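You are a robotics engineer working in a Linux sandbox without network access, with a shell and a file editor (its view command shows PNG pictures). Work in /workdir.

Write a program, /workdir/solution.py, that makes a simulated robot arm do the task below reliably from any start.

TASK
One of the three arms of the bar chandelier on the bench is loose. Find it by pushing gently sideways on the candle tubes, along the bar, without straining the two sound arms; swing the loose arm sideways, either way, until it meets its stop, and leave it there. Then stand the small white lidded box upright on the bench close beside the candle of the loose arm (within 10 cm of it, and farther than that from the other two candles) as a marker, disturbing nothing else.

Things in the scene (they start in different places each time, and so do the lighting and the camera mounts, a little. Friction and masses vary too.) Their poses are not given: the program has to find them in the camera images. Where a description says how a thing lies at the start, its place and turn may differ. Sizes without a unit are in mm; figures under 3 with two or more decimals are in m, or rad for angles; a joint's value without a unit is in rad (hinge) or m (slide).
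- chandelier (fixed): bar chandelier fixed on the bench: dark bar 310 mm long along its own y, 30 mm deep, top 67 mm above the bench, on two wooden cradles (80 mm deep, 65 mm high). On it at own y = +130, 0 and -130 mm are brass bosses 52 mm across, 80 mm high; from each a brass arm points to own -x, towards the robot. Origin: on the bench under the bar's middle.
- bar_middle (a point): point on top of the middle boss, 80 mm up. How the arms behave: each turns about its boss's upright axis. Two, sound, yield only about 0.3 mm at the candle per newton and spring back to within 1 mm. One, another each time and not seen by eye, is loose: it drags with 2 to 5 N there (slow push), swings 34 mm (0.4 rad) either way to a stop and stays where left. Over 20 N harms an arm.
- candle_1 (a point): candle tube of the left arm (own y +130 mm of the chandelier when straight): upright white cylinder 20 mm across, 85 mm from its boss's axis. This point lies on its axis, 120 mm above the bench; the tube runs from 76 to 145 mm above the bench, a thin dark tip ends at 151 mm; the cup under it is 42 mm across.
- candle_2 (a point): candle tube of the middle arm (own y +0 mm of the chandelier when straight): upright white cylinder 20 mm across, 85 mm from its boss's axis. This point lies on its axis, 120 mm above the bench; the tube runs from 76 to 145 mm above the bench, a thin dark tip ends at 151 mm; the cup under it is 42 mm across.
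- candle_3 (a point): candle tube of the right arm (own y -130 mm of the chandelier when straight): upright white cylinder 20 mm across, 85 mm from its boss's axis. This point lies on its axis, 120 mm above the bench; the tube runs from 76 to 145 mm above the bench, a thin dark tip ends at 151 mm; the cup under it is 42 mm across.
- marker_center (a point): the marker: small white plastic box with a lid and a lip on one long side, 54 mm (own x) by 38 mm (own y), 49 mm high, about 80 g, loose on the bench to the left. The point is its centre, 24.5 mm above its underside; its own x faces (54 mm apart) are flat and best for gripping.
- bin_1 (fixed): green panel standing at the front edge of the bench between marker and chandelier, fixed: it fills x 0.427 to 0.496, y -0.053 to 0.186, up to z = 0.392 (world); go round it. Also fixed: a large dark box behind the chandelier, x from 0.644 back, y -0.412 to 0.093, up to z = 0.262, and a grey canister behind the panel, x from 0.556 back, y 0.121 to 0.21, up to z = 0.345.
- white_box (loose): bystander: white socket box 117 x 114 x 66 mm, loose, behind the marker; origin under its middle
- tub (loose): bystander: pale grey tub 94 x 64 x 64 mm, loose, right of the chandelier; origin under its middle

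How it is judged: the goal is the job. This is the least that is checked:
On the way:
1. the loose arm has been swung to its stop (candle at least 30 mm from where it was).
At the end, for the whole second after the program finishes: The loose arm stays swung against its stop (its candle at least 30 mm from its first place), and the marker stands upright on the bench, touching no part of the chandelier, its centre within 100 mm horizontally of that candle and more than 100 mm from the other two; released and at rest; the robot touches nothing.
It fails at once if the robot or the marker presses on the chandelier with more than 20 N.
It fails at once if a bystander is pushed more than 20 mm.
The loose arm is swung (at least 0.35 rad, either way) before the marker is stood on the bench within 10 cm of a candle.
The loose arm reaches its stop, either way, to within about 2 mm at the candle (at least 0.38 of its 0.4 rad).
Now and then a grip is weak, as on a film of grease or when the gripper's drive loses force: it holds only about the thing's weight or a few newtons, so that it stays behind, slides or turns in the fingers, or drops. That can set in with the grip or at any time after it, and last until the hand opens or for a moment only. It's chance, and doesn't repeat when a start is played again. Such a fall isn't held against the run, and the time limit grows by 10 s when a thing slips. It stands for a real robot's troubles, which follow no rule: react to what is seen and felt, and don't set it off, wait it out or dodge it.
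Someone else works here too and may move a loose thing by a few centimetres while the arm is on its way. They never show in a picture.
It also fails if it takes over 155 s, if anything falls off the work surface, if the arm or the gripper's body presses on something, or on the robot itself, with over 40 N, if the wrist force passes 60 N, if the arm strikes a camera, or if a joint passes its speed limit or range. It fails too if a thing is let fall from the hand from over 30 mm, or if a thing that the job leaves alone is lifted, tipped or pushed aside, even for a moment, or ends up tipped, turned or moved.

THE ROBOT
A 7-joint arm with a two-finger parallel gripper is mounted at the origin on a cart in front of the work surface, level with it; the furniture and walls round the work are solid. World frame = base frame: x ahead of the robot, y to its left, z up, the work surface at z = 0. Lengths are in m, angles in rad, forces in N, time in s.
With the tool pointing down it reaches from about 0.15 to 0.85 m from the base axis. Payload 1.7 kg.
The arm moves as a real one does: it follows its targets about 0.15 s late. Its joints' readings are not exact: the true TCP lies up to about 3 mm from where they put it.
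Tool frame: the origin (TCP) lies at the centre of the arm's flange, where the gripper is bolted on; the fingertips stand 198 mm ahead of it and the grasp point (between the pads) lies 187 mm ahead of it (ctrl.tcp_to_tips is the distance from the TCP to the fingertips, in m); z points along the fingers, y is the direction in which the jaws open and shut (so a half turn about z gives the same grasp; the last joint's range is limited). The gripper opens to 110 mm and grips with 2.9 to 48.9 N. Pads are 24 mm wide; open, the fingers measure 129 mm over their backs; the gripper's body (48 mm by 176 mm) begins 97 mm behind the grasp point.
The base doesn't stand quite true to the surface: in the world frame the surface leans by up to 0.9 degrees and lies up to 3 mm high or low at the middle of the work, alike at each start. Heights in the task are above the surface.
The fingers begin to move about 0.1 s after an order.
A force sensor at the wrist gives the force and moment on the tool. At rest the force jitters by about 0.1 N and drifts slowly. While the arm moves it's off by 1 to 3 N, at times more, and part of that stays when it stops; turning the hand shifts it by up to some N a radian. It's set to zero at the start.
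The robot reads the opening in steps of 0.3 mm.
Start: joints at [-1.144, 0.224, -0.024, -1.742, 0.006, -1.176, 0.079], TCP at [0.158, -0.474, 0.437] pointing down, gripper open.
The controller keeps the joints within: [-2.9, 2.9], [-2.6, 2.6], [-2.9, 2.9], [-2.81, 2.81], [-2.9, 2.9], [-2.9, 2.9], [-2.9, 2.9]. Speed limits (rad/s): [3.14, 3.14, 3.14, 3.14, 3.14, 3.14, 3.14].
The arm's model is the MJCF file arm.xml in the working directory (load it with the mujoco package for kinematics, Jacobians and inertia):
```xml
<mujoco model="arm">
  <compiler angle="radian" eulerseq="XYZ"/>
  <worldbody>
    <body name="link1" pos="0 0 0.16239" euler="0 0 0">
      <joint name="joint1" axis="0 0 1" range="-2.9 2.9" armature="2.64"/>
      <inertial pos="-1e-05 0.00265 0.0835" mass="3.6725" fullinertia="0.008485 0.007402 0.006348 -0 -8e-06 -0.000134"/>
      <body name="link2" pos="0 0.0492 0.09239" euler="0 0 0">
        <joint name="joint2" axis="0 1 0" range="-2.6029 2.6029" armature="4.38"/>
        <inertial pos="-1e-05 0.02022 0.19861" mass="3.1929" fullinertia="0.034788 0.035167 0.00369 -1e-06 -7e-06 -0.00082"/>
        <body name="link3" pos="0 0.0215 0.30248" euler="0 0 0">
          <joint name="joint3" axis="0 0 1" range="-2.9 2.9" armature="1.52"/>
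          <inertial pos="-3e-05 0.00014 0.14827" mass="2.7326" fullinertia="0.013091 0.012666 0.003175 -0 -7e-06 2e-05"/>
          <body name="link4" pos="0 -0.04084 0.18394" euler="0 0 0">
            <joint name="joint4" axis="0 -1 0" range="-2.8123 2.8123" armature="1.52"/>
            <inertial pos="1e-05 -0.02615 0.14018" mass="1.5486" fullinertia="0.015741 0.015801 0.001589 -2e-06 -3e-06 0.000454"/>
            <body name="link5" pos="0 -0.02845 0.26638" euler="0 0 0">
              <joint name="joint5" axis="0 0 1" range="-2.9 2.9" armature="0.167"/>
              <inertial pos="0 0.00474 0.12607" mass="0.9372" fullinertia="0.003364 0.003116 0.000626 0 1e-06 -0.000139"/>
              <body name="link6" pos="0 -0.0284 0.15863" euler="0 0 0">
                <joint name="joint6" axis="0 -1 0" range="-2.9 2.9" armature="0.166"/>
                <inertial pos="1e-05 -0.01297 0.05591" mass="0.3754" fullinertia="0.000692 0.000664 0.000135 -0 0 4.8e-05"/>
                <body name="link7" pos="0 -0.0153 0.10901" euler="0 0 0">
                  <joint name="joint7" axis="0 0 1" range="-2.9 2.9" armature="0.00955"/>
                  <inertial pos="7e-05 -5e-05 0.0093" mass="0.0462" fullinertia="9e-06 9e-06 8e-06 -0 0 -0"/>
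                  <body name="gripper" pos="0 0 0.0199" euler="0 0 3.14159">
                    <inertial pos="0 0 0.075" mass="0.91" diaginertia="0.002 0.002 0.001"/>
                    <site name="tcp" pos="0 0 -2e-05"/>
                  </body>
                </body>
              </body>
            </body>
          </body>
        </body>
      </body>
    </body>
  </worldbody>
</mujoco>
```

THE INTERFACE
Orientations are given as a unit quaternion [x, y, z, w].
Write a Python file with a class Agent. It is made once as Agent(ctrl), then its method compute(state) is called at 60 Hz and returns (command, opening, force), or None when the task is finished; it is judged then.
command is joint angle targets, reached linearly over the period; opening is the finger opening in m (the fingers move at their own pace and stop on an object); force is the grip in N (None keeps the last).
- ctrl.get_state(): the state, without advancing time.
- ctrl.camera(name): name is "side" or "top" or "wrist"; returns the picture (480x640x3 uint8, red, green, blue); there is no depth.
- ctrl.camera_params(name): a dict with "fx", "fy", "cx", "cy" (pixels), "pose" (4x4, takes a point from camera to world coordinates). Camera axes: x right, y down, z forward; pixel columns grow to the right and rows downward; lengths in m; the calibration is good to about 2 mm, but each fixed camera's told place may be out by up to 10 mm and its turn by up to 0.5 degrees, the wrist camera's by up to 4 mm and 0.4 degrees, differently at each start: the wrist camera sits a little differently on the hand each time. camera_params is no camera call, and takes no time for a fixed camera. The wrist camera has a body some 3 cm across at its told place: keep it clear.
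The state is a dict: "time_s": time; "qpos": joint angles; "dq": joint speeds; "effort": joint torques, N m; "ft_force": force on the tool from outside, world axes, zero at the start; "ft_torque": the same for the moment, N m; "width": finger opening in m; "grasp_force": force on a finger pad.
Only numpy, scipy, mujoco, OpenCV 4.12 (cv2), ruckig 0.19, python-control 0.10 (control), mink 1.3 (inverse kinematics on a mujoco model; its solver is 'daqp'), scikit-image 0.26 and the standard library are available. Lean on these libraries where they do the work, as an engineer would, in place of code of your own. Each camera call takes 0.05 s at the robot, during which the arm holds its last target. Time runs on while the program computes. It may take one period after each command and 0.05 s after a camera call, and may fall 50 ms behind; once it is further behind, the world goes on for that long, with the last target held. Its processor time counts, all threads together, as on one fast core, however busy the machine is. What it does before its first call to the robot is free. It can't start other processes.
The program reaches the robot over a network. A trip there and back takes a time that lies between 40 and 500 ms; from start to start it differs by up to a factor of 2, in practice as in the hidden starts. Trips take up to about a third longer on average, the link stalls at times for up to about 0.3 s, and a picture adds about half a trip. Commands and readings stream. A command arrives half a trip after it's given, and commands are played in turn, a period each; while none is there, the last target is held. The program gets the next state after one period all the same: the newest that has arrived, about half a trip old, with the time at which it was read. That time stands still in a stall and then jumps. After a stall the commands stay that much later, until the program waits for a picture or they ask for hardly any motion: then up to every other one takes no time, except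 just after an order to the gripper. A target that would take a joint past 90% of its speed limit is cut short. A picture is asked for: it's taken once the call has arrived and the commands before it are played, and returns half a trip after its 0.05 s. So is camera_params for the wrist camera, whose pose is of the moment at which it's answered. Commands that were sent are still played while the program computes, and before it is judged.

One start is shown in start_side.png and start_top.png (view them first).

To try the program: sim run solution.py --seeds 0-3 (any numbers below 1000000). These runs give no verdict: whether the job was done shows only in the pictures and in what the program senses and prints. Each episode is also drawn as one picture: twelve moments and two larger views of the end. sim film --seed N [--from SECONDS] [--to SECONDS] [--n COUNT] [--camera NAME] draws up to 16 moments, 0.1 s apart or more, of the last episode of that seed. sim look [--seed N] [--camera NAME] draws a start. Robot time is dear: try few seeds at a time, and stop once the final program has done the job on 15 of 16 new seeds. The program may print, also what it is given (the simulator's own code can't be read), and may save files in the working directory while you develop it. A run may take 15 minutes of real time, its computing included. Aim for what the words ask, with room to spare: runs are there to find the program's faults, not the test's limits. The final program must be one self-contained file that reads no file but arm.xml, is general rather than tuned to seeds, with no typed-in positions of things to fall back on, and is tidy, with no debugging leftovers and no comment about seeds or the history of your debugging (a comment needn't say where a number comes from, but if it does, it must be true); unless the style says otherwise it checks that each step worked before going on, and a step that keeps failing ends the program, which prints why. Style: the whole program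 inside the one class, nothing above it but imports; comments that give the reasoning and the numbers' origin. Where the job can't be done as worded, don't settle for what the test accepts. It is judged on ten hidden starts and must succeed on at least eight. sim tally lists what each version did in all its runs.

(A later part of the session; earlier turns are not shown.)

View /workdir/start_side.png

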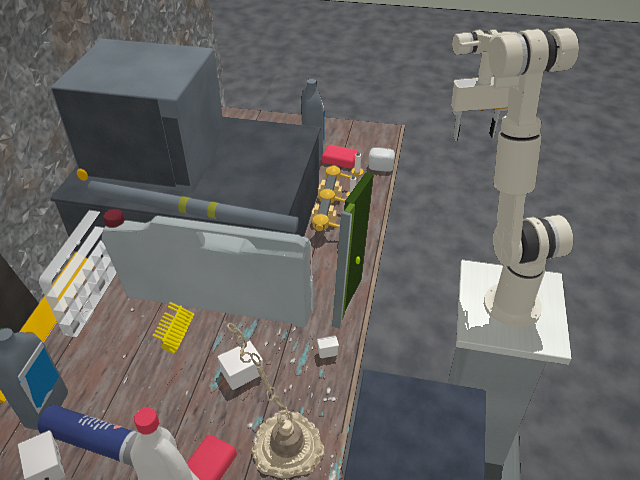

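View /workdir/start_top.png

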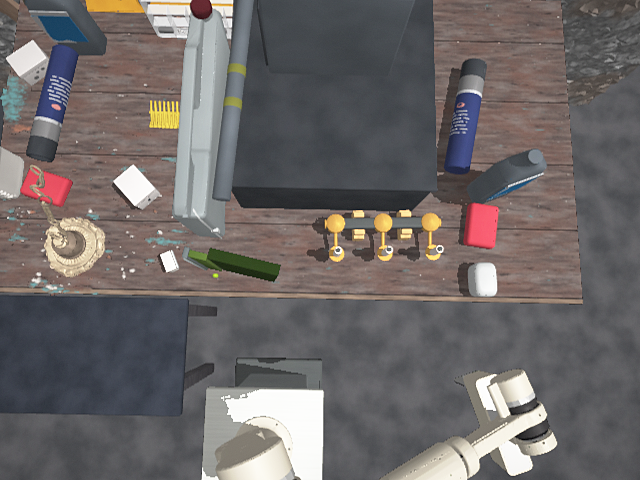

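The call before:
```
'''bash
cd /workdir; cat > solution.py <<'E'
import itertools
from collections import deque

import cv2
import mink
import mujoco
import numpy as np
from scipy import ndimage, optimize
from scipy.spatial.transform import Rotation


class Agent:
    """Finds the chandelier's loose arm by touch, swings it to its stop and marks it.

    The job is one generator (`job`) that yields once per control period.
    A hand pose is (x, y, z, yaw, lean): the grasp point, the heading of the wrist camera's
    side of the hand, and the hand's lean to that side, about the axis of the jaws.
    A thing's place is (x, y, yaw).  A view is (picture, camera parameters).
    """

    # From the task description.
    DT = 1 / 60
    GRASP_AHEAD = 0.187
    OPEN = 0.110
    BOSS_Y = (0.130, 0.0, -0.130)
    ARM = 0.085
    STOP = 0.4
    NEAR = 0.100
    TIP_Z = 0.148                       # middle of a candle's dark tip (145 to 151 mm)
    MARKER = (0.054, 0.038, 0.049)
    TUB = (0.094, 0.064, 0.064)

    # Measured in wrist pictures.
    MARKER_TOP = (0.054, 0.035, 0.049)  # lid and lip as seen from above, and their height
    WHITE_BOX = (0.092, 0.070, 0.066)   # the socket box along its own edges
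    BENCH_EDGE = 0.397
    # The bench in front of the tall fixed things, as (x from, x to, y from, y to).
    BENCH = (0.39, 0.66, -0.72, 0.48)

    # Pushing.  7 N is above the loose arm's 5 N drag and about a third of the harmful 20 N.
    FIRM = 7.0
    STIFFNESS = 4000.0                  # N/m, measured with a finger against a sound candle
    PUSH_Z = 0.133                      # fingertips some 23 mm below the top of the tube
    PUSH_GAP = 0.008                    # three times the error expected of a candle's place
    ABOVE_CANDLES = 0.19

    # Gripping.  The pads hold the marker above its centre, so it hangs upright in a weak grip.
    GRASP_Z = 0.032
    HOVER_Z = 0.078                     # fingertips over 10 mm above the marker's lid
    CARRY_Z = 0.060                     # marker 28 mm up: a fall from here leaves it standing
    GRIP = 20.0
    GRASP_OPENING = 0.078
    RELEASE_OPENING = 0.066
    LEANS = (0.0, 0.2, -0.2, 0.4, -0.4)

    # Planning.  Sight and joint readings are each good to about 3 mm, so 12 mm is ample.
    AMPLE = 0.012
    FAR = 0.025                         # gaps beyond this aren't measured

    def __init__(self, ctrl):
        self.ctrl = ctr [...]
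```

View /workdir/pics/o.png

```text
0 [ 0.573 -0.364  0.   ] [0.94, 0.8, 1.06] [0.4842 0.2588 2.9671] 1.75 1.44
1 [ 0.5497 -0.3478 -0.175 ] [0.94, 0.92, 1.13] [0.5036 0.3346 2.9671] 2.12 1.68
2 [ 0.5807 -0.3545 -0.07  ] [0.91, 1.07, 1.04] [0.5488 0.2799 2.9671] 1.93 1.64
3 [ 0.5692 -0.3756 -0.175 ] [0.94, 0.93, 1.18] [0.5358 0.2947 0.3491] 2.19 1.84
4 [ 0.5153 -0.365  -0.245 ] [0.91, 0.81, 0.91] [0.4692 0.3833 2.618 ] 2.32 1.68
5 [ 0.5643 -0.239   0.175 ] [0.96, 0.77, 1.11] [0.523 0.398 0.   ] 2.37 1.37
6 [ 0.5809 -0.3531 -0.105 ] [0.73, 0.77, 1.12] [0.5322 0.3011 2.9671] 2.09 1.67
7 [ 0.5265 -0.2207 -0.105 ] [1.04, 0.77, 1.03] [0.497 0.268 0.   ] 2.22 1.97
8 [ 0.5745 -0.2047  0.175 ] [0.96, 0.83, 1.1] [0.5113 0.3609 0.1745] 2.22 1.93
9 [ 0.594  -0.3177  0.035 ] [0.93, 0.86, 1.11] [0.5516 0.3741 0.1745] 2.32 1.65
10 [ 0.6033 -0.2848 -0.035 ] [0.8, 0.89, 0.68] [0.561 0.382 0.   ] 2.32 1.65
11 [ 0.5271 -0.2906 -0.07  ] [1.08, 1.14, 0.75] [0.475 0.256 0.   ] 2.26 1.66
12 [ 0.5783 -0.2559 -0.035 ] [0.97, 0.69, 0.97] [0.5695 0.3629 0.5236] 2.22 1.74
13 [ 0.525 -0.248  0.   ] [0.83, 0.92, 0.97] [0.4778 0.3895 0.1745] 1.92 1.42
14 [ 0.5207 -0.3709 -0.105 ] [0.89, 0.99, 1.1] [0.4411 0.4448 2.7925] 2.05 1.65
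15 [ 0.5247 -0.317  -0.175 ] [0.86, 0.84, 0.96] [0.4922 0.3312 0.1745] 2.34 1.74
16 [ 0.5614 -0.2368  0.105 ] [1.0, 0.88, 1.1] [0.5101 0.3537 2.7925] 2.28 1.81
17 [ 0.5888 -0.1984  0.21  ] [0.91, 0.92, 1.14] [0.5475 0.3533 2.9671] 2.17 1.8
18 [ 0.5511 -0.3471 -0.035 ] [1.02, 0.92, 1.11] [0.5066 0.3458 0.3491] 2.23 1.82
19 [ 0.5694 -0.3479 -0.105 ] [0.57, 0.78, 1.02] [0.5135 0.246  2.7925] 2.2 1.71
20 [ 0.575 -0.302  0.   ] [0.9, 0.82, 1.27] [0.5395 0.2928 0.1745] 2.17 1.52
21 [ 0.5356 -0.1969 -0.07  ] [0.82, 0.8, 0.97] [0.5255 0.3837 0.1745] 2.21 1.79
22 [ 0.567 -0.19   0.   ] [0.87, 0.81, 0.79] [0.5256 0.3371 0.1745] 2.17 1.93
23 [ 0.5469 -0.1746  0.21  ] [0.89, 1.12, 1.18] [0.519 0.33  0.   ] 2.39 1.83
24 [ 0.5415 -0.3484 -0.175 ] [0.94, 0.79, 1.05] [0.5113 0.3043 2.7925] 2.29 1.72
25 [ 0.563 -0.344  0.   ] [0.92, 0.88, 1.13] [0.4534 0.3615 2.7925] 2.17 1.76
26 [ 0.479 -0.23   0.   ] [0.96, 0.78, 1.15] [0.451 0.276 0.   ] 2.18 1.73
27 [ 0.6017 -0.2534  0.035 ] [0.98, 0.77, 1.16] [0.5086 0.3053 2.9671] 2.22 1.7
28 [ 0.5998 -0.2431  0.07  ] [1.02, 0.85, 1.19] [0.4779 0.3083 0.1745] 2.28 1.77
29 [ 0.494  -0.3988 -0.385 ] [0.89, 0.87, 1.04] [0.4605 0.2342 0.1745] 2.19 1.58
30 [ 0.543 -0.332  0.   ] [0.71, 0.82, 1.15] [0.5155 0.3792 2.9671] 2.35 1.71
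31 [ 0.5476 -0.2966  0.105 ] [0.84, 0.81, 1.17] [0.5273 0.2475 0.6981] 2.43 1.66
32 [ 0.5662 -0.3076  0.07  ] [0.78, 0.65, 0.95] [0.5421 0.3685 2.9671] 2.4 1.7
33 [ 0.4768 -0.2404 -0.035 ] [0.74, 0.83, 1.03] [0.4288 0.3823 2.9671] 2.19 1.87
34 [ 0.597 -0.272  0.   ] [0.9, 0.88, 1.11] [0.5571 0.3366 2.7925] 2.32 1.75
35 [ 0.5413 -0.2369  0.105 ] [0.88, 0.81, 0.98] [0.51   0.3832 0.3491] 2.15 1.76
36 [ 0.5462 -0.3729 -0.035 ] [1.02, 0.81, 1.19] [0.5189 0.3866 0.1745] 2.07 1.65
37 [ 0.578  -0.3183  0.035 ] [0.79, 0.79, 1.04] [0.5115 0.3021 0.1745] 2.22 1.61
38 [ 0.5063 -0.3523 -0.175 ] [0.89, 0.81, 1.06] [0.4363 0.3254 0.1745] 2.08 1.65
39 [ 0.5823 -0.2784 -0.175 ] [0.9, 0.85, 1.16] [0.5462 0.3935 0.1745] 2.27 1.8
40 [ 0.579 -0.31   0.   ] [0.85, 0.85, 1.06] [0.567 0.372 0.   ] 2.04 1.68
41 [ 0.5724 -0.2724  0.035 ] [0.8, 0.77, 0.75] [0.5004 0.3444 2.7925] 2.33 1.79
42 [ 0.5398 -0.3582 -0.175 ] [0.93, 0.77, 1.08] [0.5715 0.4166 2.618 ] 2.25 1.71
43 [ 0.5772 -0.2901 -0.07  ] [1.02, 0.84, 1.16] [0.5385 0.3106 0.3491] 2.26 1.53
44 [ 0.5714 -0.278  -0.14  ] [1.0, 1.03, 1.11] [0.533  0.249  0.1745] 2.06 1.49
45 [ 0.5672 -0.2856 -0.035 ] [0.89, 1.19, 1.16] [0.5317 0.3996 0.3491] 1.99 1.46
46 [ 0.579  -0.3482  0.035 ] [1.03, 0.79, 1.18] [0.5482 0.3126 0.1745] 2.02 1.29
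47 [ 0.5894 -0.3944 -0.035 ] [0.93, 0.93, 1.12] [0.4434 0.2924 2.9671] 1.95 1.5
```

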